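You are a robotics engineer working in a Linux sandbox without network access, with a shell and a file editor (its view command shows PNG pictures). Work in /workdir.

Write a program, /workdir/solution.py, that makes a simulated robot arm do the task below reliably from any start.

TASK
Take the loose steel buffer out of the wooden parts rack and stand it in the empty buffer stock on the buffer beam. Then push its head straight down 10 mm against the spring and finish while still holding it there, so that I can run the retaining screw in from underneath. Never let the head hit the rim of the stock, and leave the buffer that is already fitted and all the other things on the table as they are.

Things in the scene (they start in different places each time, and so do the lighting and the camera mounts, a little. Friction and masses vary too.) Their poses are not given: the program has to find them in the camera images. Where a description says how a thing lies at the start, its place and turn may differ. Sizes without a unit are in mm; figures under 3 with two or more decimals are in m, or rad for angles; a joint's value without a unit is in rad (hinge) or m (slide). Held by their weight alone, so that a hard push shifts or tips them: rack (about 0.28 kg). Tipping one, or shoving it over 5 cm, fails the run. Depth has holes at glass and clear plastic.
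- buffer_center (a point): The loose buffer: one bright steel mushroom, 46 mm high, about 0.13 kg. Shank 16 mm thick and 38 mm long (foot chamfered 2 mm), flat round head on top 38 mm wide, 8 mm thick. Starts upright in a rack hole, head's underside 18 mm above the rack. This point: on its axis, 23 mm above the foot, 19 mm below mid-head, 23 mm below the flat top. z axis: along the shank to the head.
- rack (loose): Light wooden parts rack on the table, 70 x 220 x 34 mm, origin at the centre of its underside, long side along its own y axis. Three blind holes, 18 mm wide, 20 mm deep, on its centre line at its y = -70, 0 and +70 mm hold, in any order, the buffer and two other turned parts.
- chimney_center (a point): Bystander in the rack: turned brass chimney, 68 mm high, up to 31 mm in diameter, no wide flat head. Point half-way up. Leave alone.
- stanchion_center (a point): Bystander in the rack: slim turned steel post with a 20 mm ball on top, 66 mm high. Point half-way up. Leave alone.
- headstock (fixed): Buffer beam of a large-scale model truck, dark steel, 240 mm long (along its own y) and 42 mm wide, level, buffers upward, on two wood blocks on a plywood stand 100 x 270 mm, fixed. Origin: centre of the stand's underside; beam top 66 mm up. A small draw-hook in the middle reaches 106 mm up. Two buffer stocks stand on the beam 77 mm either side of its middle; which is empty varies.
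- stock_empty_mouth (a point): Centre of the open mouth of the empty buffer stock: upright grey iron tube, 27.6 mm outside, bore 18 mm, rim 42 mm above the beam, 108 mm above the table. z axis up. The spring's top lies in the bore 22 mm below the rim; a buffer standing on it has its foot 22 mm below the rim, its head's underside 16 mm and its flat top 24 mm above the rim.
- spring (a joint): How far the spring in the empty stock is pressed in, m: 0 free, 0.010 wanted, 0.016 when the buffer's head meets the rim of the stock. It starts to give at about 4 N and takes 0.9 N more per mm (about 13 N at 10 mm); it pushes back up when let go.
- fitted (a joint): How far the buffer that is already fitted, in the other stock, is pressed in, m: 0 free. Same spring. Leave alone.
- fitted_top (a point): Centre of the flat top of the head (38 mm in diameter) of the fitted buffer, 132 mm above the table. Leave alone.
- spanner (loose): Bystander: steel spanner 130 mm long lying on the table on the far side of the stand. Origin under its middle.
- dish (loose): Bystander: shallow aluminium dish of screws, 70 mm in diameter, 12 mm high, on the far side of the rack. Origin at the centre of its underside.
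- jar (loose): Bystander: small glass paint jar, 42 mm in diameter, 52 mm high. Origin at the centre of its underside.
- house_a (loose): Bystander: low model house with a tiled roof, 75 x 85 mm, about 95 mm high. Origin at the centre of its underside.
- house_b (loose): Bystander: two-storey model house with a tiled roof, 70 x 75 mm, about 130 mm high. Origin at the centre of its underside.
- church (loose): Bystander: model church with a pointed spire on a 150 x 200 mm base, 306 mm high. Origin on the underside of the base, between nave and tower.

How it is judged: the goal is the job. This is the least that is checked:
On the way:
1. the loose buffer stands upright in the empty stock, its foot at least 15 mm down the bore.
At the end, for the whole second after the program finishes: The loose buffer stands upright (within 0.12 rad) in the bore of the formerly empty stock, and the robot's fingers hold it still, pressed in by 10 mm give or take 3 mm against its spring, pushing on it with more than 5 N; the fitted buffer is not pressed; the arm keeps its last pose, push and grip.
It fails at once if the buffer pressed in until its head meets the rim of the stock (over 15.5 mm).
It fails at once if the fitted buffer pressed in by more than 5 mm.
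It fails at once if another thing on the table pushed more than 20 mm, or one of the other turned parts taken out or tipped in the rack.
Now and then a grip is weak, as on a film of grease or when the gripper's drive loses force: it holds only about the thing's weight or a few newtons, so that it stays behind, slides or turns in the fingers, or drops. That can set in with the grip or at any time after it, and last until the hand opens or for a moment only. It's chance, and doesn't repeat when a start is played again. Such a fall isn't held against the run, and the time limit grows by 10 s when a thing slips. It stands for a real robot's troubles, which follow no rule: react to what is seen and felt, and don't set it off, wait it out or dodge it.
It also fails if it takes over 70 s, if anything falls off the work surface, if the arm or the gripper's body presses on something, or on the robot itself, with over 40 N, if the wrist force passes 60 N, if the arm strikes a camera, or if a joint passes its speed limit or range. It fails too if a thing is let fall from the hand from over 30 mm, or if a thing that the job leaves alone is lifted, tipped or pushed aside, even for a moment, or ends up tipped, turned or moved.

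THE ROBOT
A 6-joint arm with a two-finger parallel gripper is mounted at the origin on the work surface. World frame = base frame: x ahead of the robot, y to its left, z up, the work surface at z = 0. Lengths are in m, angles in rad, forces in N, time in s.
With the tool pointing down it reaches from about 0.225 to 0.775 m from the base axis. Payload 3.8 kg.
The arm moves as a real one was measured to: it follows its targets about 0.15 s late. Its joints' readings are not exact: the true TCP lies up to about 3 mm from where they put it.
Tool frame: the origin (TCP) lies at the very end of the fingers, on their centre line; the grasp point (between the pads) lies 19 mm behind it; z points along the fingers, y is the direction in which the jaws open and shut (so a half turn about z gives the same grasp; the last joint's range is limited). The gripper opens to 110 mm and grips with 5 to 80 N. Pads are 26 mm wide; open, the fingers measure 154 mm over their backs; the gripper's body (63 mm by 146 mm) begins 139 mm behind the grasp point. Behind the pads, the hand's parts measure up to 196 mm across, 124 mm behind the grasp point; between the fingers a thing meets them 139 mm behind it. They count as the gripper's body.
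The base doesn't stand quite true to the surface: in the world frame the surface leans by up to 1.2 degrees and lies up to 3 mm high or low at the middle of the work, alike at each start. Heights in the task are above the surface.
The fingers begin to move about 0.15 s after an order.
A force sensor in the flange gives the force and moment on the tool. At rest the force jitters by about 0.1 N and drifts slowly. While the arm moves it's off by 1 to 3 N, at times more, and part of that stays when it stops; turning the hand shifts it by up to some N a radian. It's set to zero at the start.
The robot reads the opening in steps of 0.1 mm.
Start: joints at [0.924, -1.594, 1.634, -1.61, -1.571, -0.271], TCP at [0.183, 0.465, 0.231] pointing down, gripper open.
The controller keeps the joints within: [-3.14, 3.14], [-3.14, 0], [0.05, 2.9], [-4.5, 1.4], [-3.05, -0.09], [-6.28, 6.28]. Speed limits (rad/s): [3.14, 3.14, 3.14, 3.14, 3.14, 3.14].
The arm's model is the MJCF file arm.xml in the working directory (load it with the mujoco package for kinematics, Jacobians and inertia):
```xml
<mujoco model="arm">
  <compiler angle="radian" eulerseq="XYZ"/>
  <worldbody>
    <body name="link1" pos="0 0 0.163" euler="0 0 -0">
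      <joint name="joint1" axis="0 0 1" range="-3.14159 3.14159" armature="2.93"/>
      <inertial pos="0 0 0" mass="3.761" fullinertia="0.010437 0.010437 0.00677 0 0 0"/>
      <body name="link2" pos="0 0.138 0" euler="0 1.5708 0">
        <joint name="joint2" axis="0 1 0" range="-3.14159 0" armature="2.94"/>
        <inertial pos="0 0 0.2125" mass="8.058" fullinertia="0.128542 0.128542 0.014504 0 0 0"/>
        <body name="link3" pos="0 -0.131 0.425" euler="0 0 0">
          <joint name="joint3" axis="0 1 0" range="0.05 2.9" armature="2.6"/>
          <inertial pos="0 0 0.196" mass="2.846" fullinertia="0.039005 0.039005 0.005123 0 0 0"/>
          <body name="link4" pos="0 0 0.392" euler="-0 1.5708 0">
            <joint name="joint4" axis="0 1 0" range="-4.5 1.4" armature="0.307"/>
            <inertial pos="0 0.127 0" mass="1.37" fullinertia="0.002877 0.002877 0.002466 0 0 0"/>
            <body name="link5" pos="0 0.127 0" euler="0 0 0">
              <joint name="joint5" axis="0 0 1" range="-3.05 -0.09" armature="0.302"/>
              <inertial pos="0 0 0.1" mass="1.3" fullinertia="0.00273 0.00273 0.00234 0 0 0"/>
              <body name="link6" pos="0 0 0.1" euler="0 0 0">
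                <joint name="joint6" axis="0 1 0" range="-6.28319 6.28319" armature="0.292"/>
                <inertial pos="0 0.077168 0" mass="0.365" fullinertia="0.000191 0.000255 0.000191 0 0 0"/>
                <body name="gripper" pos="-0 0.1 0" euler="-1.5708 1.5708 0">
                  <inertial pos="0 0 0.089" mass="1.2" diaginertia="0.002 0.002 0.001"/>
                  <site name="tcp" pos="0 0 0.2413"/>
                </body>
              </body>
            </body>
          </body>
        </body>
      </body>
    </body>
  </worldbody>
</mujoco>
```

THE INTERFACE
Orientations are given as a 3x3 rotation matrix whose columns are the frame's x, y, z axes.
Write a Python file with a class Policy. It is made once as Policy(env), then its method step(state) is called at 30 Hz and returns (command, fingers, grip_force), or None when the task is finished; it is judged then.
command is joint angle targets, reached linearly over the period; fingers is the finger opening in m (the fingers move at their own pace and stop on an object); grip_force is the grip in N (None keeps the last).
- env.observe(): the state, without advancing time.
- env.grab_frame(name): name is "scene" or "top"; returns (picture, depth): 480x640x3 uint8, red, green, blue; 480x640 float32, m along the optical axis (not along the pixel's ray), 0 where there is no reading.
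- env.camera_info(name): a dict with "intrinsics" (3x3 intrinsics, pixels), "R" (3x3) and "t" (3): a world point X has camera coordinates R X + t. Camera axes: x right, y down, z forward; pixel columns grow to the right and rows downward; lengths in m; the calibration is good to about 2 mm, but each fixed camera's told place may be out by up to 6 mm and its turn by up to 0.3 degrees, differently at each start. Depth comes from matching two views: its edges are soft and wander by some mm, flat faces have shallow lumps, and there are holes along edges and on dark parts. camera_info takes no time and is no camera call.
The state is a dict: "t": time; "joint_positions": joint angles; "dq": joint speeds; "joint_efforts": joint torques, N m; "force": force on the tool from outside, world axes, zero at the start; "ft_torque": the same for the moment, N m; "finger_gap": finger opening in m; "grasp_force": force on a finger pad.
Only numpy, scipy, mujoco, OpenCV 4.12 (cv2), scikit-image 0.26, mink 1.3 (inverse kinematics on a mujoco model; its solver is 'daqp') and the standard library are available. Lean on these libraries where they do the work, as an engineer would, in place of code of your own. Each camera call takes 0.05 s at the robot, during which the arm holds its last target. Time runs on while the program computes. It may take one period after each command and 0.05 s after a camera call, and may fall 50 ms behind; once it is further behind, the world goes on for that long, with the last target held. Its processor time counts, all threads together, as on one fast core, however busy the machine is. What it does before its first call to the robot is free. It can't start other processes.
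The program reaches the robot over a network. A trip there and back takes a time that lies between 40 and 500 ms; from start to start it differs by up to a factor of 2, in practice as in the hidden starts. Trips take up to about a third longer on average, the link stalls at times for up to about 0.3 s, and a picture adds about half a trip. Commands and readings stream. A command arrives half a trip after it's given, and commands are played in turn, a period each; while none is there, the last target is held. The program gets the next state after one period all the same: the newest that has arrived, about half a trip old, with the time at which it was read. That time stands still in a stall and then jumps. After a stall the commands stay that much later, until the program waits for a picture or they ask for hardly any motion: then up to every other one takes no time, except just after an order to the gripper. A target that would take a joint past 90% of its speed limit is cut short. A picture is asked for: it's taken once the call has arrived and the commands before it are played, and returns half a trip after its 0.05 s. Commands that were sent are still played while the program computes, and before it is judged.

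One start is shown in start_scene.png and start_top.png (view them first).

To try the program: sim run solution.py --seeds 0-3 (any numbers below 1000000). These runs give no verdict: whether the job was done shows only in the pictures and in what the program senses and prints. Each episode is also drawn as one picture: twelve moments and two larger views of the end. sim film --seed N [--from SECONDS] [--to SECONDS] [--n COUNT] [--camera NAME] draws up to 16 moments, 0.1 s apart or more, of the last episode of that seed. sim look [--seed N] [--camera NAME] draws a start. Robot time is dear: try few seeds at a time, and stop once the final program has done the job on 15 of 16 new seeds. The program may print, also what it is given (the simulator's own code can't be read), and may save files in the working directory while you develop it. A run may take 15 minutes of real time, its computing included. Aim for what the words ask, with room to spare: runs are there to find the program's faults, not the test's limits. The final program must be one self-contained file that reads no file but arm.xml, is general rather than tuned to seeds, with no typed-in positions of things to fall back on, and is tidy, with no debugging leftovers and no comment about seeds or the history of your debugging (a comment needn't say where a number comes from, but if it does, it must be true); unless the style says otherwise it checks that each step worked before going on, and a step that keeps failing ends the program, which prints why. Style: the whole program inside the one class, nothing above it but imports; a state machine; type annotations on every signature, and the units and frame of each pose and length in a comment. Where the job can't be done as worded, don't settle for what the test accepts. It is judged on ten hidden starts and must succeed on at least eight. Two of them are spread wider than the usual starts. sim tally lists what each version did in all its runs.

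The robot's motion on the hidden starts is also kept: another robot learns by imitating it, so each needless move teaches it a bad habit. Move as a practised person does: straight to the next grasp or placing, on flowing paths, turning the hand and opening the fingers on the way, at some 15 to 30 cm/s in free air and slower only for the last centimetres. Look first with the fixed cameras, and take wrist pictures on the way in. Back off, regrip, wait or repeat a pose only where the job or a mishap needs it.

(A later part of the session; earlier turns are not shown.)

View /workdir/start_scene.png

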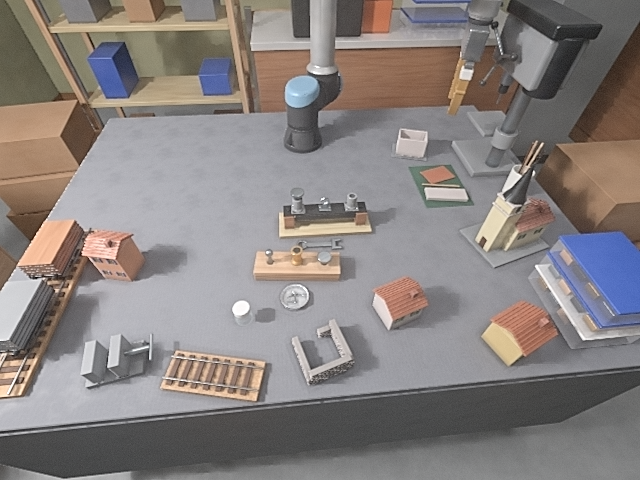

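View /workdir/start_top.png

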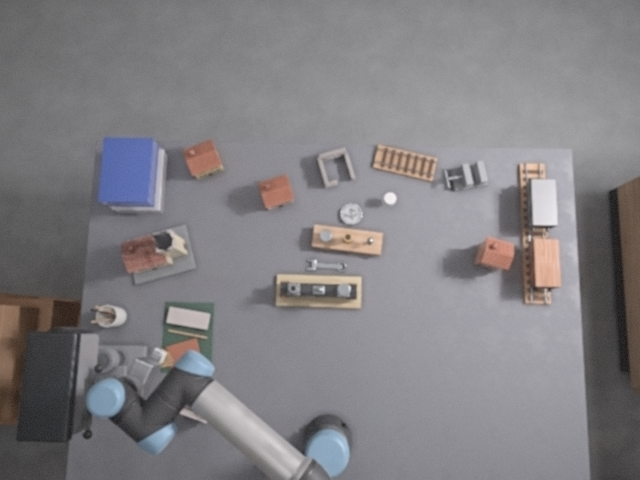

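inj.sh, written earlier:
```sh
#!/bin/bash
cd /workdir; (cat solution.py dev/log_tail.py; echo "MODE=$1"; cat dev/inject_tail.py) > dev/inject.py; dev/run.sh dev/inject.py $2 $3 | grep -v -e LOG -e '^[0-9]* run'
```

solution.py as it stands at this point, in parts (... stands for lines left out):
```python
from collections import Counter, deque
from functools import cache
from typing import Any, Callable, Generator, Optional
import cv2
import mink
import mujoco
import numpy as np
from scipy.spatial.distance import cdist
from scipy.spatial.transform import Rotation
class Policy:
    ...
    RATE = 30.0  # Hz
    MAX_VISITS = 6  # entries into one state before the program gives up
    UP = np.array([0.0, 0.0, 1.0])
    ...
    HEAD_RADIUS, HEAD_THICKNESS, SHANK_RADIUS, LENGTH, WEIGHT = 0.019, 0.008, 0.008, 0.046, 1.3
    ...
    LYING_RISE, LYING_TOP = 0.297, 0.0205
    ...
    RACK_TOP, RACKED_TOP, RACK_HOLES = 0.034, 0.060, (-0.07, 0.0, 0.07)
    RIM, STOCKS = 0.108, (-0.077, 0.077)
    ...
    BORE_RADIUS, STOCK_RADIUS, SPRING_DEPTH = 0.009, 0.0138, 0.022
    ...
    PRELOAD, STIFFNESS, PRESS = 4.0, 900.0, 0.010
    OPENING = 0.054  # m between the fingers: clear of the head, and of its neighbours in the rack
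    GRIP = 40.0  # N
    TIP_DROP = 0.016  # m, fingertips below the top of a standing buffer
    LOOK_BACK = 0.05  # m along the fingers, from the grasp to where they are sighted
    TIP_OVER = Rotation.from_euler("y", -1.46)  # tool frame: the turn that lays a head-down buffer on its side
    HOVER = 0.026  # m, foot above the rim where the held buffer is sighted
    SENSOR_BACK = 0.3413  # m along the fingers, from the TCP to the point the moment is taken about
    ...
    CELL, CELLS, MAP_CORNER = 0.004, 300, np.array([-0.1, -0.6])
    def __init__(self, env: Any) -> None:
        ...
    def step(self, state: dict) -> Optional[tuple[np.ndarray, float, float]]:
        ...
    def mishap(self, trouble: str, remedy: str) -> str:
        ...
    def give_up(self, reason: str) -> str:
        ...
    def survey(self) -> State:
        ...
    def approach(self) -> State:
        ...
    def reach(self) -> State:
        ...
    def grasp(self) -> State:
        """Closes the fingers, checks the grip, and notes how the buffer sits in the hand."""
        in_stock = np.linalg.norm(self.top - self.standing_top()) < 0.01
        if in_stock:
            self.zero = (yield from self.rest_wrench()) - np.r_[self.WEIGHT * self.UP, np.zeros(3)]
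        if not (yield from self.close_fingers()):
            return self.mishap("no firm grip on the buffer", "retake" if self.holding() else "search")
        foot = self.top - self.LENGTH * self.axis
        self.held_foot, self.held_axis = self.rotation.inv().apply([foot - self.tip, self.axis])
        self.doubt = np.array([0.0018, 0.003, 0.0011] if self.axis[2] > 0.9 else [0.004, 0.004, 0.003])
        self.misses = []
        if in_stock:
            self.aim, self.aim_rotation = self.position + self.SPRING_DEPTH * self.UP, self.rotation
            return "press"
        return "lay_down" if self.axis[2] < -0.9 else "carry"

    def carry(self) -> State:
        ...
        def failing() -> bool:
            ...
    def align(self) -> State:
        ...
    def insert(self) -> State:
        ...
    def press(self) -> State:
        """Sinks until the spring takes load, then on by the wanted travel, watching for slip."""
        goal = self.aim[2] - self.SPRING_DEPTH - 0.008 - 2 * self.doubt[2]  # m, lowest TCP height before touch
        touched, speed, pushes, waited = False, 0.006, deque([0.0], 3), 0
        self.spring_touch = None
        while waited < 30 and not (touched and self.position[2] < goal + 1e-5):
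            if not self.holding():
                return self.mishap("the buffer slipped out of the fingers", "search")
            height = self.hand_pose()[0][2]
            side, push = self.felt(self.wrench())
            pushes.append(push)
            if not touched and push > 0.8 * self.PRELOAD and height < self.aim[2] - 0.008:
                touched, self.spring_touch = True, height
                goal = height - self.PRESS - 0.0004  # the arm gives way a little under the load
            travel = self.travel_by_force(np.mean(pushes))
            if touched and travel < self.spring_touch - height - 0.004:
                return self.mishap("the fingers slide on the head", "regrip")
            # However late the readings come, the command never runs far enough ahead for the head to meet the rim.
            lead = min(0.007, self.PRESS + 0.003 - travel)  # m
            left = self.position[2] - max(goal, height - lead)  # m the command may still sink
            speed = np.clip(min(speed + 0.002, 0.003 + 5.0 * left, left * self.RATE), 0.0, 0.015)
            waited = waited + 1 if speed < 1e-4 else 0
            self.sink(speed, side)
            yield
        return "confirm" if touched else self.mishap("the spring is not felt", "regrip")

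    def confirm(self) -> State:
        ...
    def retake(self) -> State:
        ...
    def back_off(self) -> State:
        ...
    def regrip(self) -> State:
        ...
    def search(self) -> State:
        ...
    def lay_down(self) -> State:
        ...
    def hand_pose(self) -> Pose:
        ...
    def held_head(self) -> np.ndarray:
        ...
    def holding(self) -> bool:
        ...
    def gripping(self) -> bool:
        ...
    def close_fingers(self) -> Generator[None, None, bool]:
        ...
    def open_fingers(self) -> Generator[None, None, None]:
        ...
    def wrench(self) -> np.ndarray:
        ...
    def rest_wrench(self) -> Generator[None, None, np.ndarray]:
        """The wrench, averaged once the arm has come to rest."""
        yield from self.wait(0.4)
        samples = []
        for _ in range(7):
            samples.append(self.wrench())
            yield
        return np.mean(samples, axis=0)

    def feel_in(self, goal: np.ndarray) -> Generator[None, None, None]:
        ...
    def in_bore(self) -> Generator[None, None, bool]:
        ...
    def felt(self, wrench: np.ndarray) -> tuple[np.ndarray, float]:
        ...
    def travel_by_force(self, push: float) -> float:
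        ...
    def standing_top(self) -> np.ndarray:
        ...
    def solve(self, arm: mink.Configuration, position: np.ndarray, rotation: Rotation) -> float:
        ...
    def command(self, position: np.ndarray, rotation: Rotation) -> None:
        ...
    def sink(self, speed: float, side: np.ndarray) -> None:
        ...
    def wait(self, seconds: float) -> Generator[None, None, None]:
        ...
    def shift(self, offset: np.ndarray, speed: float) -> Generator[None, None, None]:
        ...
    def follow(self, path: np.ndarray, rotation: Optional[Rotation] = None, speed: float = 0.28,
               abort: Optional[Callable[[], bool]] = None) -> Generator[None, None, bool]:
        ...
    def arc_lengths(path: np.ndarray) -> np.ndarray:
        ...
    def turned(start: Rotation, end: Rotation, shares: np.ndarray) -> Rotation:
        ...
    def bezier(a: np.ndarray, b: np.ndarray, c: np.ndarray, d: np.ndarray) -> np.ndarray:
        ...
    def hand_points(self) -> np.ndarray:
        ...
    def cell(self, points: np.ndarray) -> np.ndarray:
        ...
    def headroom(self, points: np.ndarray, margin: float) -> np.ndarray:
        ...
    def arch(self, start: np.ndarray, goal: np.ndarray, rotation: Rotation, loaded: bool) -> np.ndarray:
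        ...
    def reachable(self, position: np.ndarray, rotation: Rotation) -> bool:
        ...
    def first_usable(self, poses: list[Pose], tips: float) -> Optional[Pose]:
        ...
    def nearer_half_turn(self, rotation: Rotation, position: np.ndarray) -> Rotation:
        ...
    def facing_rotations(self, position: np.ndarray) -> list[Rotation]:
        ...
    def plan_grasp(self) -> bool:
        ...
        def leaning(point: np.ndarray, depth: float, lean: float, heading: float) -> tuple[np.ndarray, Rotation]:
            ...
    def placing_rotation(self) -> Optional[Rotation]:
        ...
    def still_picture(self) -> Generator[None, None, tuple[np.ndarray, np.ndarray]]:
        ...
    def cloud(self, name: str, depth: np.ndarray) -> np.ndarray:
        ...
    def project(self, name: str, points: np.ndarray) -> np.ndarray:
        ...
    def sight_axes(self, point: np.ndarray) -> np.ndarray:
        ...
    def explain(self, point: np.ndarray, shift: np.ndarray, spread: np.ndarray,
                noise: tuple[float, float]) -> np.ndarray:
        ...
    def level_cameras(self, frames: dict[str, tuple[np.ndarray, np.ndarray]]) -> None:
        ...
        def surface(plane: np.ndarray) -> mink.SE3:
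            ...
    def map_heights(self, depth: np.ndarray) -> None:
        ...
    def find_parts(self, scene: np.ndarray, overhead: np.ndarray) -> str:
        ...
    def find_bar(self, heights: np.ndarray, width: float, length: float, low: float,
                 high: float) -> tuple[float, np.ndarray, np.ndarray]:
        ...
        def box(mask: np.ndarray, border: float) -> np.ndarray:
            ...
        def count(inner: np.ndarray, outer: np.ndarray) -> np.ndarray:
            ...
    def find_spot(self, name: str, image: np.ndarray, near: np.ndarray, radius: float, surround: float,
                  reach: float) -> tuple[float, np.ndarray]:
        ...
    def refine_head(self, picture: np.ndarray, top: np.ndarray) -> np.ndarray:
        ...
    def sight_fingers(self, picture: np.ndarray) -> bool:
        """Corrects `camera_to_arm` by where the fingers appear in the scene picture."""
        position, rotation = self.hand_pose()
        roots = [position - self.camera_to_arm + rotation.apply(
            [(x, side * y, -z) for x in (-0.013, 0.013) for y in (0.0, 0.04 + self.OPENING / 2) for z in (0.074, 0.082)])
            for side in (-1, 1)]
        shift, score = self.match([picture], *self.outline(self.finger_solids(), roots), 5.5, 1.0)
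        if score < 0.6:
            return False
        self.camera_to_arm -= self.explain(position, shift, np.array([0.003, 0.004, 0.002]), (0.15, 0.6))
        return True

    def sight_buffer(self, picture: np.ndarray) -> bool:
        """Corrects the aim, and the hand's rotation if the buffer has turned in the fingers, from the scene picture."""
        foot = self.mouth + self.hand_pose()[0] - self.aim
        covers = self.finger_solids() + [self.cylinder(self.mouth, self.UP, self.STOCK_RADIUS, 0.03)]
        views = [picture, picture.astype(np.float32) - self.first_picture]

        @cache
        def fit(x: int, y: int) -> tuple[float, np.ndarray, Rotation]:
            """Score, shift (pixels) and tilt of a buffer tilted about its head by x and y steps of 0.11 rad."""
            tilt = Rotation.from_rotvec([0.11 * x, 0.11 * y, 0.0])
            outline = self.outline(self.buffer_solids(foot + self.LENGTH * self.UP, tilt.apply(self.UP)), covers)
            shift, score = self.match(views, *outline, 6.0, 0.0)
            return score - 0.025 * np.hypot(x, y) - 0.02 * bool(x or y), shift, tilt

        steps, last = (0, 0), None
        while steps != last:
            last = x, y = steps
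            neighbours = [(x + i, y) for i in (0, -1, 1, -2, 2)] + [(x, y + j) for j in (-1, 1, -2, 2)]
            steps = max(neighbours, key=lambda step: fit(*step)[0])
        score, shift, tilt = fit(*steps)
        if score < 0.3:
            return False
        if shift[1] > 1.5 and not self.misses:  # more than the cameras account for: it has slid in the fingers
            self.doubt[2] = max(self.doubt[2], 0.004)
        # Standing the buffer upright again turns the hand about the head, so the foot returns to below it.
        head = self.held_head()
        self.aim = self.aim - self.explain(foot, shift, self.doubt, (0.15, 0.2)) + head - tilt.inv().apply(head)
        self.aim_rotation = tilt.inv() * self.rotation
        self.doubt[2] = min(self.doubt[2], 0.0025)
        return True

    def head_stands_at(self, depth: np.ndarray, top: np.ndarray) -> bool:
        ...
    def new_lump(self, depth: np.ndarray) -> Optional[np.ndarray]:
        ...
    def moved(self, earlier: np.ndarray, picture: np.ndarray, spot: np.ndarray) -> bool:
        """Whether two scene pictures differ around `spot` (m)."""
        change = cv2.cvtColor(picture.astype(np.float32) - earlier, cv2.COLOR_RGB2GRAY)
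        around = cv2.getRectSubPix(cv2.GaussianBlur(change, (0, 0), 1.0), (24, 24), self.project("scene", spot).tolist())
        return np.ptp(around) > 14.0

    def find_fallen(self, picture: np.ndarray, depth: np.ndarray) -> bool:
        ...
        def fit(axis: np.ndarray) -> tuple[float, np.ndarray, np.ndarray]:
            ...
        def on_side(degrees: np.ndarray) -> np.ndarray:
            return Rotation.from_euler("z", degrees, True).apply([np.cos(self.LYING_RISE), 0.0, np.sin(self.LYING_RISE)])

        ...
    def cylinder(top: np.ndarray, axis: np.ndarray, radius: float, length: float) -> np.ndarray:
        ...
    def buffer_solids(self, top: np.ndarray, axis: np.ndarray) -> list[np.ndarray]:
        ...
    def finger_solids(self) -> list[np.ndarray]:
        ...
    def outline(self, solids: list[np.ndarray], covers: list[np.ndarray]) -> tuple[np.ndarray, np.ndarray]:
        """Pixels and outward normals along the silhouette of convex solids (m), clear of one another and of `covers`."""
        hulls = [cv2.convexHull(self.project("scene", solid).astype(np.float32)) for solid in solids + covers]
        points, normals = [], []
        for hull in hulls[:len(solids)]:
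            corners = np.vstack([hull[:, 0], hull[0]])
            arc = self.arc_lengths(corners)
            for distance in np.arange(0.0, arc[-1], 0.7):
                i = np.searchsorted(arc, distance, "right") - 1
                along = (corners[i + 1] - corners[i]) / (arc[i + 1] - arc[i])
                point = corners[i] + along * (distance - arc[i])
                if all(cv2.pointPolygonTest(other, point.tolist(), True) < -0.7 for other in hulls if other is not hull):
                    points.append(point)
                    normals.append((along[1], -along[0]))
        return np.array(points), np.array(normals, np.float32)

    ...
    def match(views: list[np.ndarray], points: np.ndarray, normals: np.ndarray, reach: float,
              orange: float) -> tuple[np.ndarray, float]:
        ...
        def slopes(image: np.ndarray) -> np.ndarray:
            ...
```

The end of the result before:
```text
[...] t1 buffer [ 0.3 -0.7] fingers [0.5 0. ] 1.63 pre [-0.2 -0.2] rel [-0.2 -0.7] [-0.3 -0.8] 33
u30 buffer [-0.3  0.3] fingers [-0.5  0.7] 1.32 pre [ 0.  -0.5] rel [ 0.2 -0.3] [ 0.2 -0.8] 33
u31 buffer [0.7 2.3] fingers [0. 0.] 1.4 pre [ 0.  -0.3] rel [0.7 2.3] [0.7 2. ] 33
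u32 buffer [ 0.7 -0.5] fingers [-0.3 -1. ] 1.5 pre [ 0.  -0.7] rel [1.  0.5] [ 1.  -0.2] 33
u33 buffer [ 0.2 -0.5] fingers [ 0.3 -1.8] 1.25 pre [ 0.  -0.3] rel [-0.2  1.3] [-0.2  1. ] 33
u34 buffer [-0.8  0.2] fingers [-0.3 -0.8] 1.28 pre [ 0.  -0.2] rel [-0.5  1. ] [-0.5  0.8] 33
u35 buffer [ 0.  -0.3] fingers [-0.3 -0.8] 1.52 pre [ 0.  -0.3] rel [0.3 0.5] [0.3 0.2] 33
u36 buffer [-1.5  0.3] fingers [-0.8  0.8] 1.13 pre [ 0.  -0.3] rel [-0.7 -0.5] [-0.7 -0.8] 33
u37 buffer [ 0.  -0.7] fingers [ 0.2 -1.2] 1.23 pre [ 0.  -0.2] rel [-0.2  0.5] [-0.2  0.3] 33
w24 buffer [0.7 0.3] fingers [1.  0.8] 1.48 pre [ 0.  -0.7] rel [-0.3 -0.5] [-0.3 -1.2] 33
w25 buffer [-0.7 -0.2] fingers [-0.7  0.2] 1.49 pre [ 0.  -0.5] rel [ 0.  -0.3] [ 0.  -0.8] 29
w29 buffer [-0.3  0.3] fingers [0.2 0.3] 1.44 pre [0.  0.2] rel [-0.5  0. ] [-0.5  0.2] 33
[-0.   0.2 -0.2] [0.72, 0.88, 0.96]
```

```bash
cd /workdir; python - <<'E'
s=open('solution.py').read()
def rep(a,b):
    global s
    assert s.count(a)==1,(s.count(a),a); s=s.replace(a,b)
rep('''        self.doubt = np.array([0.0018, 0.003, 0.0011] if self.axis[2] > 0.9 else [0.004, 0.004, 0.003])
''','''        distance = np.linalg.norm(self.mouth - self.top)  # m; the errors of the cameras and the arm grow with it
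        self.doubt = np.array([0.0006 + 0.0035 * distance, 0.003, 0.0011] if self.axis[2] > 0.9 else [0.004] * 3)
''')
rep("shift[1] > 1.5 and","shift[1] > 2.7 and")
rep("self.doubt[2] = min(self.doubt[2], 0.0025)","self.doubt[2] = min(self.doubt[2], 0.003)")
rep("height - self.PRESS - 0.0004","height - self.PRESS - 0.0009")
rep('''        yield from self.wait(0.4)
        samples = []
''','''        yield from self.wait(0.3)
        for _ in range(int(self.RATE)):
            if np.abs(self.state["dq"]).max() < 0.004:
                break
            yield
        samples = []
''')
rep('''        roots = [position - self.camera_to_arm + rotation.apply(
            [(x, side * y, -z) for x in (-0.013, 0.013) for y in (0.0, 0.04 + self.OPENING / 2) for z in (0.074, 0.082)])
            for side in (-1, 1)]
        shift, score = self.match([picture], *self.outline(self.finger_solids(), roots), 5.5, 1.0)
''','''        # The modelled wedges end where the real fingers go on, so a slab (m, tool frame) covers those ends.
        slab = np.array([(x, y, -z) for x in (-0.013, 0.013) for y in (-0.067, 0.067) for z in (0.074, 0.082)])
        outline = self.outline(self.finger_solids(), [position - self.camera_to_arm + rotation.apply(slab)])
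        shift, score = self.match([picture], *outline, 5.5, 1.0)
''')
rep('''        change = cv2.cvtColor(picture.astype(np.float32) - earlier, cv2.COLOR_RGB2GRAY)
        around = cv2.getRectSubPix(cv2.GaussianBlur(change, (0, 0), 1.0), (24, 24), self.project("scene", spot).tolist())
        return np.ptp(around) > 14.0
''','''        change = cv2.GaussianBlur(cv2.cvtColor(picture.astype(np.float32) - earlier, cv2.COLOR_RGB2GRAY), (0, 0), 1.0)
        return np.ptp(cv2.getRectSubPix(change, (24, 24), self.project("scene", spot).tolist())) > 14.0
''')
rep('''            return Rotation.from_euler("z", degrees, True).apply([np.cos(self.LYING_RISE), 0.0, np.sin(self.LYING_RISE)])
''','''            """Axes of a lying buffer for headings in degrees."""
            rising = [np.cos(self.LYING_RISE), 0.0, np.sin(self.LYING_RISE)]
            return Rotation.from_euler("z", degrees[:, None], degrees=True).apply(rising)
''')
rep("along the silhouette of convex solids (m), clear of one another and of `covers`.","along the joint silhouette of convex solids (m), where clear of `covers`.")
rep('''            corners = np.vstack([hull[:, 0], hull[0]])
''','''            corners, others = np.vstack([hull[:, 0], hull[0]]), [other for other in hulls if other is not hull]
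''')
rep("for other in hulls if other is not hull):","for other in others):")
open('solution.py','w').write(s)
E
awk 'length>120{print FNR": "$0}' solution.py; python -m pyflakes solution.py 2>&1 | head; dev/inj.sh "('drop',12)" 40-41 e;  dev/inj.sh "('drop',45)" 42-43 e; sed -n 340,935p solution.py
```

```text
seed 40: ran (24.57 s, 0.73 s of it while the program computed)
  peaks (forces smoothed over 0.04 s; joint_speed as a share of its limit): {'wrist_N': 11.32, 'joint_speed': 0.57}
  printed:
    6.2 s: the buffer slipped out of the fingers; next: search
      found [538.78 323.99  54.2 ] [0.1  0.95 0.29]
      fingers [ 0.67 -1.67] 1.34 head 0.68 buffer [ 0.   -0.67] 0.79 tilt 0.0
    Holding the buffer with 12.6 N: pressed in 9.5 mm by distance, 9.5 mm by force.
      end-aim [  1.59   1.82 -30.09] touch -19.2 side [-0.71  0.91 -0.  ] t 22.7
seed 41: ran (19.47 s, 0.33 s of it while the program computed)
  peaks (forces smoothed over 0.04 s; joint_speed as a share of its limit): {'wrist_N': 11.48, 'joint_speed': 0.35}
  printed:
    7.2 s: the buffer slipped out of the fingers; next: search
      found [ 509.01 -210.18   60.  ] [0. 0. 1.]
      fingers [-0.17 -0.33] 1.59 head 0.59 buffer [-0.67  0.  ] 0.82 tilt 0.0
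    Holding the buffer with 12.2 N: pressed in 9.6 mm by distance, 9.1 mm by force.
      end-aim [ -2.15   0.31 -33.41] touch -22.5 side [-0.18  0.25 -0.  ] t 17.6
seed 40 drawn, picture: /workdir/pics/film_56_40.png
seed 41 drawn, picture: /workdir/pics/film_56_41.png
seed 42: ran (25.78 s, 0.68 s of it while the program computed)
  peaks (forces smoothed over 0.04 s; joint_speed as a share of its limit): {'wrist_N': 10.62, 'joint_speed': 0.76}
  printed:
    7.7 s: the buffer slipped out of the fingers; next: search
      found [753.21 301.29  20.5 ] [0.8  0.52 0.29]
      fingers [-0.67 -0.5 ] 1.56 head 0.87 buffer [-0.17  1.5 ] 0.81 tilt 0.0
    Holding the buffer with 12.5 N: pressed in 9.0 mm by distance, 9.4 mm by force.
      end-aim [ -1.5    1.52 -33.7 ] touch -22.8 side [-1.19  0.32 -0.  ] t 23.9
seed 43: ran (30.39 s, 0.66 s of it while the program computed)
  peaks (forces smoothed over 0.04 s; joint_speed as a share of its limit): {'wrist_N': 14.36, 'joint_speed': 0.56}
  printed:
    7.8 s: the buffer slipped out of the fingers; next: search
      found [436.3  117.62  20.5 ] [-0.94 -0.15  0.29]
      fingers [ 1.33 -1.83] 1.35 head 0.84 buffer [-1.17 -0.5 ] 0.64 tilt 0.0
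    23.1 s: the foot stands on the rim; next: back_off
      fingers [ 1.33 -1.83] 1.35 head 0.84 buffer [-0.67  0.83] 0.58 tilt 0.0
    Holding the buffer with 12.2 N: pressed in 9.1 mm by distance, 9.1 mm by force.
      end-aim [ -2.12   1.36 -32.75] touch -21.8 side [-0.54  0.03 -0.  ] t 28.6
seed 42 drawn, picture: /workdir/pics/film_58_42.png
seed 43 drawn, picture: /workdir/pics/film_58_43.png
    def held_head(self) -> np.ndarray:
        """From the TCP to the middle of the held buffer's head (m)."""
        return self.rotation.apply(self.held_foot + (self.LENGTH - self.HEAD_THICKNESS / 2) * self.held_axis)

    def holding(self) -> bool:
        return self.state["finger_gap"] > self.fingers + 0.004

    def gripping(self) -> bool:
        return self.holding() and self.state["grasp_force"] > 0.8 * self.GRIP

    def close_fingers(self) -> Generator[None, None, bool]:
        self.fingers = max(self.width - 0.018, 0.0)
        for _ in range(int(1.3 * self.RATE)):
            yield
            if self.gripping():
                return True
        return False

    def open_fingers(self) -> Generator[None, None, None]:
        self.fingers = self.OPENING
        for _ in range(int(1.3 * self.RATE)):
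            yield
            if self.state["finger_gap"] > 2 * self.HEAD_RADIUS + 0.005:
                return

    def wrench(self) -> np.ndarray:
        """Force (N) and moment (N m) on the tool, world axes."""
        return np.r_[self.state["force"], self.state["ft_torque"]]

    def rest_wrench(self) -> Generator[None, None, np.ndarray]:
        """The wrench, averaged once the arm has come to rest."""
        yield from self.wait(0.3)
        for _ in range(int(self.RATE)):
            if np.abs(self.state["dq"]).max() < 0.004:
                break
            yield
        samples = []
        for _ in range(7):
            samples.append(self.wrench())
            yield
        return np.mean(samples, axis=0)

    def feel_in(self, goal: np.ndarray) -> Generator[None, None, None]:
        """Creeps to the TCP position `goal` (m), but stays just clear of anything the fingertips meet."""
        free = (yield from self.rest_wrench())[2]
        path = np.linspace(self.position, goal, int(np.linalg.norm(goal - self.position) / 0.008 * self.RATE) + 2)
        for point in np.vstack([path, np.tile(goal, (9, 1))]):
            self.command(point, self.rotation)
            yield
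            if self.wrench()[2] - free > 3.0:
                yield from self.shift(self.hand_pose()[0] + 0.001 * self.UP - self.position, 0.03)
                return

    def in_bore(self) -> Generator[None, None, bool]:
        """Whether the shank meets a wall on both sides, so that it is safe to let go."""
        jaws, forces = self.rotation.apply([0.0, 1.0, 0.0]), []
        for offset in (0.0025, -0.005):
            yield from self.shift(offset * jaws, 0.015)
            forces.append(self.felt((yield from self.rest_wrench()))[0] @ jaws)
        yield from self.shift(0.0025 * jaws, 0.015)
        return forces[0] < -0.4 and forces[1] > 0.4

    def felt(self, wrench: np.ndarray) -> tuple[np.ndarray, float]:
        """Side force and upward force on the buffer (N); the moment gives the side force with far less noise."""
        _, _, push, moment_x, moment_y, _ = wrench - self.zero
        x, y, z = self.rotation.apply(self.held_foot + self.SENSOR_BACK * self.UP)  # m, sensor to foot
        return np.array([moment_y + x * push, y * push - moment_x, 0.0]) / z, push

    def travel_by_force(self, push: float) -> float:
        """Spring travel (m) at an upward force (N)."""
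        return (push - self.PRELOAD) / self.STIFFNESS

    def standing_top(self) -> np.ndarray:
        """Centre of the buffer's top (m) when it stands on the free spring."""
        return self.mouth + (self.LENGTH - self.SPRING_DEPTH) * self.UP

    # ------------------------------------------------------------------ motion

    def solve(self, arm: mink.Configuration, position: np.ndarray, rotation: Rotation) -> float:
        """Steps `arm` to a nearby TCP pose (m); returns the pose error left (m and rad together)."""
        pose = mink.SE3.from_rotation_and_translation(mink.SO3.from_matrix(rotation.as_matrix()), position)
        self.ik_task.set_target(self.table @ pose)
        for _ in range(3):
            arm.integrate_inplace(mink.solve_ik(arm, [self.ik_task], 1.0, "daqp", 1e-6, limits=self.ik_limits), 1.0)
        return float(np.linalg.norm(self.ik_task.compute_error(arm)))

    def command(self, position: np.ndarray, rotation: Rotation) -> None:
        """Sets this period's TCP target (m)."""
        self.position, self.rotation = position, rotation
        self.solve(self.commanded, position, rotation)

    def sink(self, speed: float, side: np.ndarray) -> None:
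        """One period downward at `speed` (m/s), giving way to the side force (N)."""
        jaws = self.rotation.apply([0.0, 1.0, 0.0])
        side = side - np.clip(side, -0.15, 0.15)
        # Along the pads the buffer pivots softly, so the hand has to give way faster than along the jaws.
        drift = np.clip(0.0011 * side - 0.0005 * jaws * (side @ jaws), -0.003, 0.003)  # m/s
        self.command(self.position + (drift - speed * self.UP) / self.RATE, self.rotation)

    def wait(self, seconds: float) -> Generator[None, None, None]:
        for _ in range(round(seconds * self.RATE)):
            yield

    def shift(self, offset: np.ndarray, speed: float) -> Generator[None, None, None]:
        """Moves straight by `offset` (m) at `speed` (m/s)."""
        yield from self.follow(np.array([self.position, self.position + offset]), speed=speed)

    def follow(self, path: np.ndarray, rotation: Optional[Rotation] = None, speed: float = 0.28,
               abort: Optional[Callable[[], bool]] = None) -> Generator[None, None, bool]:
        """Runs along TCP points (m) at `speed` (m/s) with a soft start and stop, turning to `rotation`.

        Brakes early, and returns False, once `abort` says so.
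        """
        arc, start = self.arc_lengths(path), self.rotation
        rotation = start if rotation is None else rotation
        cruise = max(arc[-1] / speed, (rotation * start.inv()).magnitude() / 0.9, 0.15)  # s
        pace = np.convolve(np.ones(int(np.ceil(cruise * self.RATE))), np.hanning(int(8 + 50 * arc[-1] / cruise)))
        share, brake = 0.0, 1.0
        for advance in pace[1:-1] / pace.sum():
            if brake < 1.0 or (abort is not None and abort()):
                brake -= 0.15
                if brake < 0.0:
                    return False
            share += brake * advance
            point = np.array([np.interp(share * arc[-1], arc, coordinate) for coordinate in path.T])
            self.command(point, self.turned(start, rotation, np.array([share]))[0])
            yield
        return True

    @staticmethod
    def arc_lengths(path: np.ndarray) -> np.ndarray:
        """Distance (m) along the path at each of its points."""
        return np.r_[0.0, np.cumsum(np.linalg.norm(np.diff(path, axis=0), axis=1))]

    @staticmethod
    def turned(start: Rotation, end: Rotation, shares: np.ndarray) -> Rotation:
        """Hand rotations at shares (0 to 1) of a path; the turn leaves out the path's two ends."""
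        u = np.clip((shares - 0.05) / 0.87, 0.0, 1.0)
        return Rotation.from_rotvec(np.outer(u * u * (3 - 2 * u), (end * start.inv()).as_rotvec())) * start

    @staticmethod
    def bezier(a: np.ndarray, b: np.ndarray, c: np.ndarray, d: np.ndarray) -> np.ndarray:
        """Points (m) of the cubic curve from a to d."""
        u = np.linspace(0.0, 1.0, 120)[:, None]
        return (1 - u) ** 3 * a + 3 * u * (1 - u) ** 2 * b + 3 * u * u * (1 - u) * c + u ** 3 * d

    # ------------------------------------------------------------------ planning

    def hand_points(self) -> np.ndarray:
        """Outer points of the opened fingers, the gripper's body and the wrist (m, tool frame)."""
        fingers = [(x, side * (self.OPENING / 2 + y), -z) for x in (-0.013, 0.013) for side in (-1, 1)
                   for y, z in ((0.003, 0.0), (0.013, 0.02), (0.022, 0.04), (0.031, 0.06), (0.043, 0.08))]
        body = [(x, y, -z) for x in (-0.032, 0.032) for y in np.linspace(-0.074, 0.074, 7) for z in (0.143, 0.2)]
        wrist = [(x, y, -z) for x in (-0.05, 0.05) for y in (-0.05, 0.05) for z in (0.27, 0.31, 0.35, 0.39)]
        return np.array(fingers + body + wrist)

    def cell(self, points: np.ndarray) -> np.ndarray:
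        """Row and column in the height map of points (m)."""
        return np.round((points[..., :2] - self.MAP_CORNER) / self.CELL).astype(int)

    def headroom(self, points: np.ndarray, margin: float) -> np.ndarray:
        """Height (m) of each point over whatever stands within `margin` (m) of it."""
        size = 2 * round(margin / self.CELL) + 1
        heights = cv2.dilate(self.heights, cv2.getStructuringElement(cv2.MORPH_ELLIPSE, (size, size)))
        cells = np.clip(self.cell(points), 0, self.CELLS - 1)
        return points[..., 2] - heights[cells[..., 0], cells[..., 1]]

    def arch(self, start: np.ndarray, goal: np.ndarray, rotation: Rotation, loaded: bool) -> np.ndarray:
        """The lowest curve of TCP points (m) that clears everything and comes down on `goal`."""
        hand = np.vstack([self.hand_points(), self.held_foot]) if loaded else self.hand_points()
        for height in np.arange(goal[2] + 0.04, 0.45, 0.015):
            path = self.bezier(start, np.r_[start[:2], max(height, start[2])], np.r_[goal[:2], height], goal)
            arc = self.arc_lengths(path)
            turns = self.turned(self.rotation, rotation, arc / arc[-1]).as_matrix()
            points = path[:, None] + np.einsum("nij,kj->nki", turns, hand)
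            under_way = np.minimum(*(np.linalg.norm((path - end)[:, :2], axis=1) for end in (start, goal))) > 0.03
            if np.all(self.headroom(points[under_way], 0.02) > 0.022):
                break
        return path

    def reachable(self, position: np.ndarray, rotation: Rotation) -> bool:
        """Whether the arm gets to a TCP pose (m) without stretching out or straightening its wrist."""
        self.scratch.update(self.commanded.q)
        shares = np.linspace(0.1, 1.0, 10)
        for share, turn in zip(shares, self.turned(self.rotation, rotation, shares)):
            error = self.solve(self.scratch, self.position + share * (position - self.position), turn)
            if error > 0.002 or not 0.3 < self.scratch.q[2] < 2.7 or not -2.6 < self.scratch.q[4] < -0.55:
                return False
        return True

    def first_usable(self, poses: list[Pose], tips: float) -> Optional[Pose]:
        """The first TCP pose (m) that can be reached and leaves the hand room, roomy ones before tight ones.

        The fingers' last `tips` (m) are not checked: they have to go in close.
        """
        if not poses:
            return None
        upper = self.hand_points()[self.hand_points()[:, 2] < -tips]
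        points = np.array([position + rotation.apply(upper) for position, rotation in poses])
        for margin in (0.024, 0.012, 0.004):
            for pose, room in zip(poses, self.headroom(points, margin).min(axis=1)):
                if room > 0.005 and self.reachable(*pose):
                    return pose
        return None

    def nearer_half_turn(self, rotation: Rotation, position: np.ndarray) -> Rotation:
        """Of the two rotations that give the same grasp at `position` (m), the one that turns the wrist less."""
        swing = np.arctan2(position[1], position[0]) - np.arctan2(self.position[1], self.position[0])
        carried = Rotation.from_euler("z", swing) * self.rotation
        return min(rotation, rotation * Rotation.from_euler("z", np.pi), key=lambda r: (r * carried.inv()).magnitude())

    def facing_rotations(self, position: np.ndarray) -> list[Rotation]:
        """Downward hand rotations at `position` (m), first those whose jaws the scene camera sees between."""
        along = self.sight_axes(position)[0]
        return [Rotation.from_euler("xz", [np.pi, np.arctan2(along[1], along[0]) + offset])
                for offset in sorted(np.radians(np.arange(-60, 61, 10)), key=abs)]

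    def plan_grasp(self) -> bool:
        """Chooses the TCP pose for the grasp: across the head, or across the shank if the head is down."""
        def leaning(point: np.ndarray, depth: float, lean: float, heading: float) -> tuple[np.ndarray, Rotation]:
            """TCP pose `depth` (m) past `point` (m), the hand leaning over (rad) towards `heading` (rad)."""
            rotation = Rotation.from_euler("yz", [np.pi + lean, heading])
            return point + rotation.apply(depth * self.UP), rotation

        self.width = 2 * self.HEAD_RADIUS
        if self.axis[2] > 0.9:
            tip = self.top - self.TIP_DROP * self.UP
< truncated lines 266-401 >
...0])
        if fit < 0.5 or contrast < 0.025:
            return "the rack with the loose buffer"
        self.top = self.refine_head(scene, top + self.mouth - mouth)
        cv2.circle(self.heights, self.cell(top)[::-1].tolist(), 6, self.RACK_TOP, -1)  # the buffer is no obstacle
        return ""

    def find_bar(self, heights: np.ndarray, width: float, length: float, low: float,
                 high: float) -> tuple[float, np.ndarray, np.ndarray]:
        """The free-standing width x length patch of a height map whose heights lie between low and high (all m).

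        Returns its fit (0 to 1), its centre on the table (m) and the direction of its long side.
        """
        def box(mask: np.ndarray, border: float) -> np.ndarray:
            size = (int((length + border) / self.CELL) | 1, int((width + border) / self.CELL) | 1)
            return cv2.boxFilter(mask.astype(np.float32), -1, size, normalize=False)

        def count(inner: np.ndarray, outer: np.ndarray) -> np.ndarray:
            return box(inner, 0.0) * (box(outer, 0.036) - box(outer, 0.008))

        perfect = count(np.ones((1, 1)), np.ones((1, 1))).item()
        best = (0.0, np.zeros(3), np.zeros(3))
        for degrees in range(-90, 90, 3):
            turn = cv2.getRotationMatrix2D((self.CELLS / 2, self.CELLS / 2), degrees, 1.0)
            turned = cv2.warpAffine(heights, turn, heights.shape, flags=cv2.INTER_LINEAR | cv2.WARP_INVERSE_MAP)
            _, fit, _, cell = cv2.minMaxLoc(count((turned > low) & (turned < high), turned <= low) / perfect)
            if fit > best[0]:
                centre = self.MAP_CORNER + self.CELL * (turn @ (*cell, 1.0))[::-1]
                best = (fit, np.r_[centre, 0.0], np.array([turn[1, 0], turn[0, 0], 0.0]))
        return best

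    def find_spot(self, name: str, image: np.ndarray, near: np.ndarray, radius: float, surround: float,
                  reach: float) -> tuple[float, np.ndarray]:
        """The level disc within `reach` of `near` that stands out on all sides from the ring up to `surround` (all m).

        Returns its contrast and its centre (m).
        """
        step = 0.0005  # m per pixel of the rectified view
        n, m = round((reach + surround) / step), round(surround / step)
        grid = np.moveaxis(np.mgrid[-n:n + 1, -n:n + 1, 0:1], 0, -1)[:, :, 0] * step
        view = cv2.remap(image, self.project(name, near + grid).astype(np.float32), None, cv2.INTER_CUBIC)
        x, y = np.mgrid[-m:m + 1, -m:m + 1] * step
        disc = np.hypot(x, y) < radius
        ring = ~disc & (np.hypot(x, y) < surround)
        sectors = [ring & (x * np.cos(a) + y * np.sin(a) > 0.8 * np.hypot(x, y)) for a in np.arange(6) * np.pi / 3]
        contrasts = np.array([cv2.filter2D(view, -1, disc / disc.sum() - sector / sector.sum()) for sector in sectors])
        contrast = contrasts.mean(axis=0) - 1.4 * contrasts.std(axis=0)
        contrast[np.linalg.norm(grid, axis=-1) > reach] = -np.inf
        best = np.unravel_index(contrast.argmax(), contrast.shape)
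        return float(contrast[best]), near + grid[best]

    def refine_head(self, picture: np.ndarray, top: np.ndarray) -> np.ndarray:
        """Centre of a standing buffer's top (m), from its head's outline in the scene picture."""
        head, shank = self.buffer_solids(top, self.UP)
        shift, score = self.match([picture], *self.outline([head], [shank]), 2.5, -0.5)
        return top + self.explain(top, shift, np.array([0.002, 0.003, 0.0]), (0.15, 0.4)) * (score > 0.45)

    def sight_fingers(self, picture: np.ndarray) -> bool:
        """Corrects `camera_to_arm` by where the fingers appear in the scene picture."""
        position, rotation = self.hand_pose()
        # The modelled wedges end where the real fingers go on, so a slab (m, tool frame) covers those ends.
        slab = np.array([(x, y, -z) for x in (-0.013, 0.013) for y in (-0.067, 0.067) for z in (0.074, 0.082)])
        outline = self.outline(self.finger_solids(), [position - self.camera_to_arm + rotation.apply(slab)])
        shift, score = self.match([picture], *outline, 5.5, 1.0)
        if score < 0.6:
            return False
        self.camera_to_arm -= self.explain(position, shift, np.array([0.003, 0.004, 0.002]), (0.15, 0.6))
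        return True

    def sight_buffer(self, picture: np.ndarray) -> bool:
        """Corrects the aim, and the hand's rotation if the buffer has turned in the fingers, from the scene picture."""
        foot = self.mouth + self.hand_pose()[0] - self.aim
        covers = self.finger_solids() + [self.cylinder(self.mouth, self.UP, self.STOCK_RADIUS, 0.03)]
        views = [picture, picture.astype(np.float32) - self.first_picture]

        @cache
        def fit(x: int, y: int) -> tuple[float, np.ndarray, Rotation]:
            """Score, shift (pixels) and tilt of a buffer tilted about its head by x and y steps of 0.11 rad."""
            tilt = Rotation.from_rotvec([0.11 * x, 0.11 * y, 0.0])
            outline = self.outline(self.buffer_solids(foot + self.LENGTH * self.UP, tilt.apply(self.UP)), covers)
            shift, score = self.match(views, *outline, 6.0, 0.0)
            return score - 0.025 * np.hypot(x, y) - 0.02 * bool(x or y), shift, tilt

        steps, last = (0, 0), None
        while steps != last:
            last = x, y = steps
            neighbours = [(x + i, y) for i in (0, -1, 1, -2, 2)] + [(x, y + j) for j in (-1, 1, -2, 2)]
            steps = max(neighbours, key=lambda step: fit(*step)[0])
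        score, shift, tilt = fit(*steps)
        if score < 0.3:
            return False
        if shift[1] > 2.7 and not self.misses:  # more than the cameras account for: it has slid in the fingers
            self.doubt[2] = max(self.doubt[2], 0.004)
        # Standing the buffer upright again turns the hand about the head, so the foot returns to below it.
        head = self.held_head()
        self.aim = self.aim - self.explain(foot, shift, self.doubt, (0.15, 0.2)) + head - tilt.inv().apply(head)
        self.aim_rotation = tilt.inv() * self.rotation
        self.doubt[2] = min(self.doubt[2], 0.003)
        return True

    def head_stands_at(self, depth: np.ndarray, top: np.ndarray) -> bool:
        """Whether the scene depth (m) shows a level head's top at `top` (m)."""
        face = self.cylinder(top, self.UP, 0.011, 0.0)
        _, axes, centre = self.cameras["scene"]
        columns, rows = np.round(self.project("scene", face)).astype(int).T
        return np.mean(np.abs(depth[rows, columns] - (face - centre) @ axes[2]) < 0.012) > 0.7

    def new_lump(self, depth: np.ndarray) -> Optional[np.ndarray]:
        """Middle (m) of the largest low thing in the scene depth (m) that was not there at the start."""
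        nearer = (depth > 0) & (self.first_depth - depth > 0.012)
        points = self.cloud("scene", depth * nearer)
        nearer[nearer] = (points[:, 2] < 0.085) & (np.abs(np.linalg.norm(points[:, :2], axis=1) - 0.55) < 0.35)
        count, labels, stats, _ = cv2.connectedComponentsWithStats(
            cv2.morphologyEx(nearer.astype(np.uint8), cv2.MORPH_OPEN, np.ones((3, 3), np.uint8)))
        if count < 2 or stats[1:, cv2.CC_STAT_AREA].max() < 25:
            return None
        return self.cloud("scene", depth * (labels == 1 + stats[1:, cv2.CC_STAT_AREA].argmax())).mean(axis=0)

    def moved(self, earlier: np.ndarray, picture: np.ndarray, spot: np.ndarray) -> bool:
        """Whether two scene pictures differ around `spot` (m)."""
        change = cv2.GaussianBlur(cv2.cvtColor(picture.astype(np.float32) - earlier, cv2.COLOR_RGB2GRAY), (0, 0), 1.0)
        return np.ptp(cv2.getRectSubPix(change, (24, 24), self.project("scene", spot).tolist())) > 14.0

    def find_fallen(self, picture: np.ndarray, depth: np.ndarray) -> bool:
        """Fits a buffer on its side or on its head to what has changed in the scene picture and depth (m)."""
        spot = self.new_lump(depth)
        if spot is None:
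            return False
        change = picture.astype(np.float32) - self.first_picture
        before, now = self.cloud("scene", self.first_depth), self.cloud("scene", depth)
        beneath = before[np.linalg.norm((before - spot)[:, :2], axis=1) < 0.015, 2]
        floor = np.median(beneath) if len(beneath) and np.median(beneath) > 0.006 else 0.0  # m
        now = now[np.linalg.norm(now - spot, axis=1) < 0.08]

        def fit(axis: np.ndarray) -> tuple[float, np.ndarray, np.ndarray]:
            """Score, top (m) and axis of the best placed buffer with that axis."""
            top = np.r_[spot[:2], floor + (self.LYING_TOP if axis[2] > 0.0 else 0.0)]
            level, middle = np.array([0.05, 0.05, 0.0]), top - 0.012 * axis
            top += self.explain(middle, self.project("scene", spot) - self.project("scene", middle), level, (0.1, 0.1))
            shift, score = self.match([change], *self.outline(self.buffer_solids(top, axis), []), 3.0, 0.0)
            top += self.explain(top, shift, level, (0.1, 0.1))
            # Silhouettes can be alike, so the heights of both ends have to agree with the depth as well.
            ends = top - np.outer([0.004, 0.038], axis)
            seen = now[cdist(self.project("scene", ends), self.project("scene", now)).argmin(axis=1)]
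            return score - 8.0 * np.mean(np.abs(seen[:, 2] - ends[:, 2] - 0.003)), top, axis

        def on_side(degrees: np.ndarray) -> np.ndarray:
            """Axes of a lying buffer for headings in degrees."""
            rising = [np.cos(self.LYING_RISE), 0.0, np.sin(self.LYING_RISE)]
            return Rotation.from_euler("z", degrees[:, None], degrees=True).apply(rising)

        x, y, _ = max(map(fit, on_side(np.arange(0, 360, 15))), key=lambda found: found[0])[2]
        axes = np.vstack([on_side(np.degrees(np.arctan2(y, x)) + np.arange(-9, 10, 3)), -self.UP])
        score, top, axis = max(map(fit, axes), key=lambda found: found[0])
        if score > 0.3:
            self.top, self.axis = top, axis
        return score > 0.3

    # ------------------------------------------------------------------ outlines in the scene picture

    @staticmethod
    def cylinder(top: np.ndarray, axis: np.ndarray, radius: float, length: float) -> np.ndarray:
        """Points (m) on both rims of a cylinder that reaches from `top` back along `axis`."""
        angles = np.linspace(0.0, 2 * np.pi, 32, endpoint=False)
        across = np.linalg.svd(axis[None])[2][1:]
        circle = top + radius * np.c_[np.cos(angles), np.sin(angles)] @ across
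        return np.vstack([circle, circle - length * axis])

    def buffer_solids(self, top: np.ndarray, axis: np.ndarray) -> list[np.ndarray]:
        """Corner points (m) of the buffer's head and of its shank, edges broken by 2 mm."""
        edge, under = 0.002, top - self.HEAD_THICKNESS * axis
        head = [self.cylinder(top, axis, self.HEAD_RADIUS - edge, self.HEAD_THICKNESS),
                self.cylinder(top - edge * axis, axis, self.HEAD_RADIUS, self.HEAD_THICKNESS - 2 * edge)]
        shank = [self.cylinder(under, axis, self.SHANK_RADIUS - edge, self.LENGTH - self.HEAD_THICKNESS),
                 self.cylinder(under, axis, self.SHANK_RADIUS, self.LENGTH - self.HEAD_THICKNESS - edge)]
        return [np.vstack(head), np.vstack(shank)]

    def finger_solids(self) -> list[np.ndarray]:
        """Corner points (m) of the two wedge-shaped fingers, where the scene camera should see them."""
        position, rotation = self.hand_pose()
        # Cross-sections, m: distance behind the tip, half width, thickness.
        sections = ((0.0, 0.008, 0.003), (0.02, 0.0125, 0.0125), (0.078, 0.0125, 0.0375))
        corners = np.array([(x * half, self.state["finger_gap"] / 2 + y, -z)
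                            for z, half, thickness in sections for x in (-1, 1) for y in (0.0, thickness)])
        return [position - self.camera_to_arm + rotation.apply(corners * (1, side, 1)) for side in (-1, 1)]

    def outline(self, solids: list[np.ndarray], covers: list[np.ndarray]) -> tuple[np.ndarray, np.ndarray]:
        """Pixels and outward normals along the joint silhouette of convex solids (m), where clear of `covers`."""
        hulls = [cv2.convexHull(self.project("scene", solid).astype(np.float32)) for solid in solids + covers]
        points, normals = [], []
        for hull in hulls[:len(solids)]:
            corners, others = np.vstack([hull[:, 0], hull[0]]), [other for other in hulls if other is not hull]
            arc = self.arc_lengths(corners)
            for distance in np.arange(0.0, arc[-1], 0.7):
                i = np.searchsorted(arc, distance, "right") - 1
                along = (corners[i + 1] - corners[i]) / (arc[i + 1] - arc[i])
                point = corners[i] + along * (distance - arc[i])
                if all(cv2.pointPolygonTest(other, point.tolist(), True) < -0.7 for other in others):
                    points.append(point)
                    normals.append((along[1], -along[0]))
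        return np.array(points), np.array(normals, np.float32)

    @staticmethod
    def match(views: list[np.ndarray], points: np.ndarray, normals: np.ndarray, reach: float,
              orange: float) -> tuple[np.ndarray, float]:
        """The shift (pixels, up to `reach`) that lays an outline best on edges that all views show, and its score.

        `orange` weighs the first view's colour edge: positive for a thing more orange than its background.
        """
        if len(points) < 10:
            return np.zeros(2), 0.0
        zoom = 6
        corner = np.floor(points.min(axis=0) - reach - 3)
        size = ((np.ptp(points, axis=0) + 2 * reach + 8) * zoom).astype(int)

        def slopes(image: np.ndarray) -> np.ndarray:
            """Gradient (per pixel, along columns and rows) of the enlarged image around the outline."""
            crop = cv2.warpAffine(image.astype(np.float32), np.c_[np.eye(2) / zoom, corner], tuple(size),
                                  flags=cv2.INTER_CUBIC | cv2.WARP_INVERSE_MAP)
            return np.array(np.gradient(cv2.GaussianBlur(crop, (0, 0), 0.3 * zoom), 1 / zoom)[::-1])

        light = np.array([slopes(cv2.cvtColor(view, cv2.COLOR_RGB2GRAY)) for view in views])
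        tint = slopes(views[0][..., 0].astype(np.float32) - views[0][..., 2])
        n = int(reach * zoom)
        score = -0.005 * np.sum((np.mgrid[-n:n + 1, -n:n + 1] / zoom) ** 2, axis=0)  # small shifts are likelier
        for (u, v), (normal_u, normal_v) in zip(np.round((points - corner) * zoom).astype(int), normals):
            window = np.s_[..., v - n:v + n + 1, u - n:u + n + 1]
            edge = np.abs(light[:, 0][window] * normal_u + light[:, 1][window] * normal_v).min(axis=0)
            colour_edge = tint[0][window] * normal_u + tint[1][window] * normal_v
            score += (np.tanh(edge / 35.0) - orange * np.tanh(colour_edge / 12.0)) / len(points)
        _, best, _, cell = cv2.minMaxLoc(score)
        return (np.array(cell) - n) / zoom, best
```

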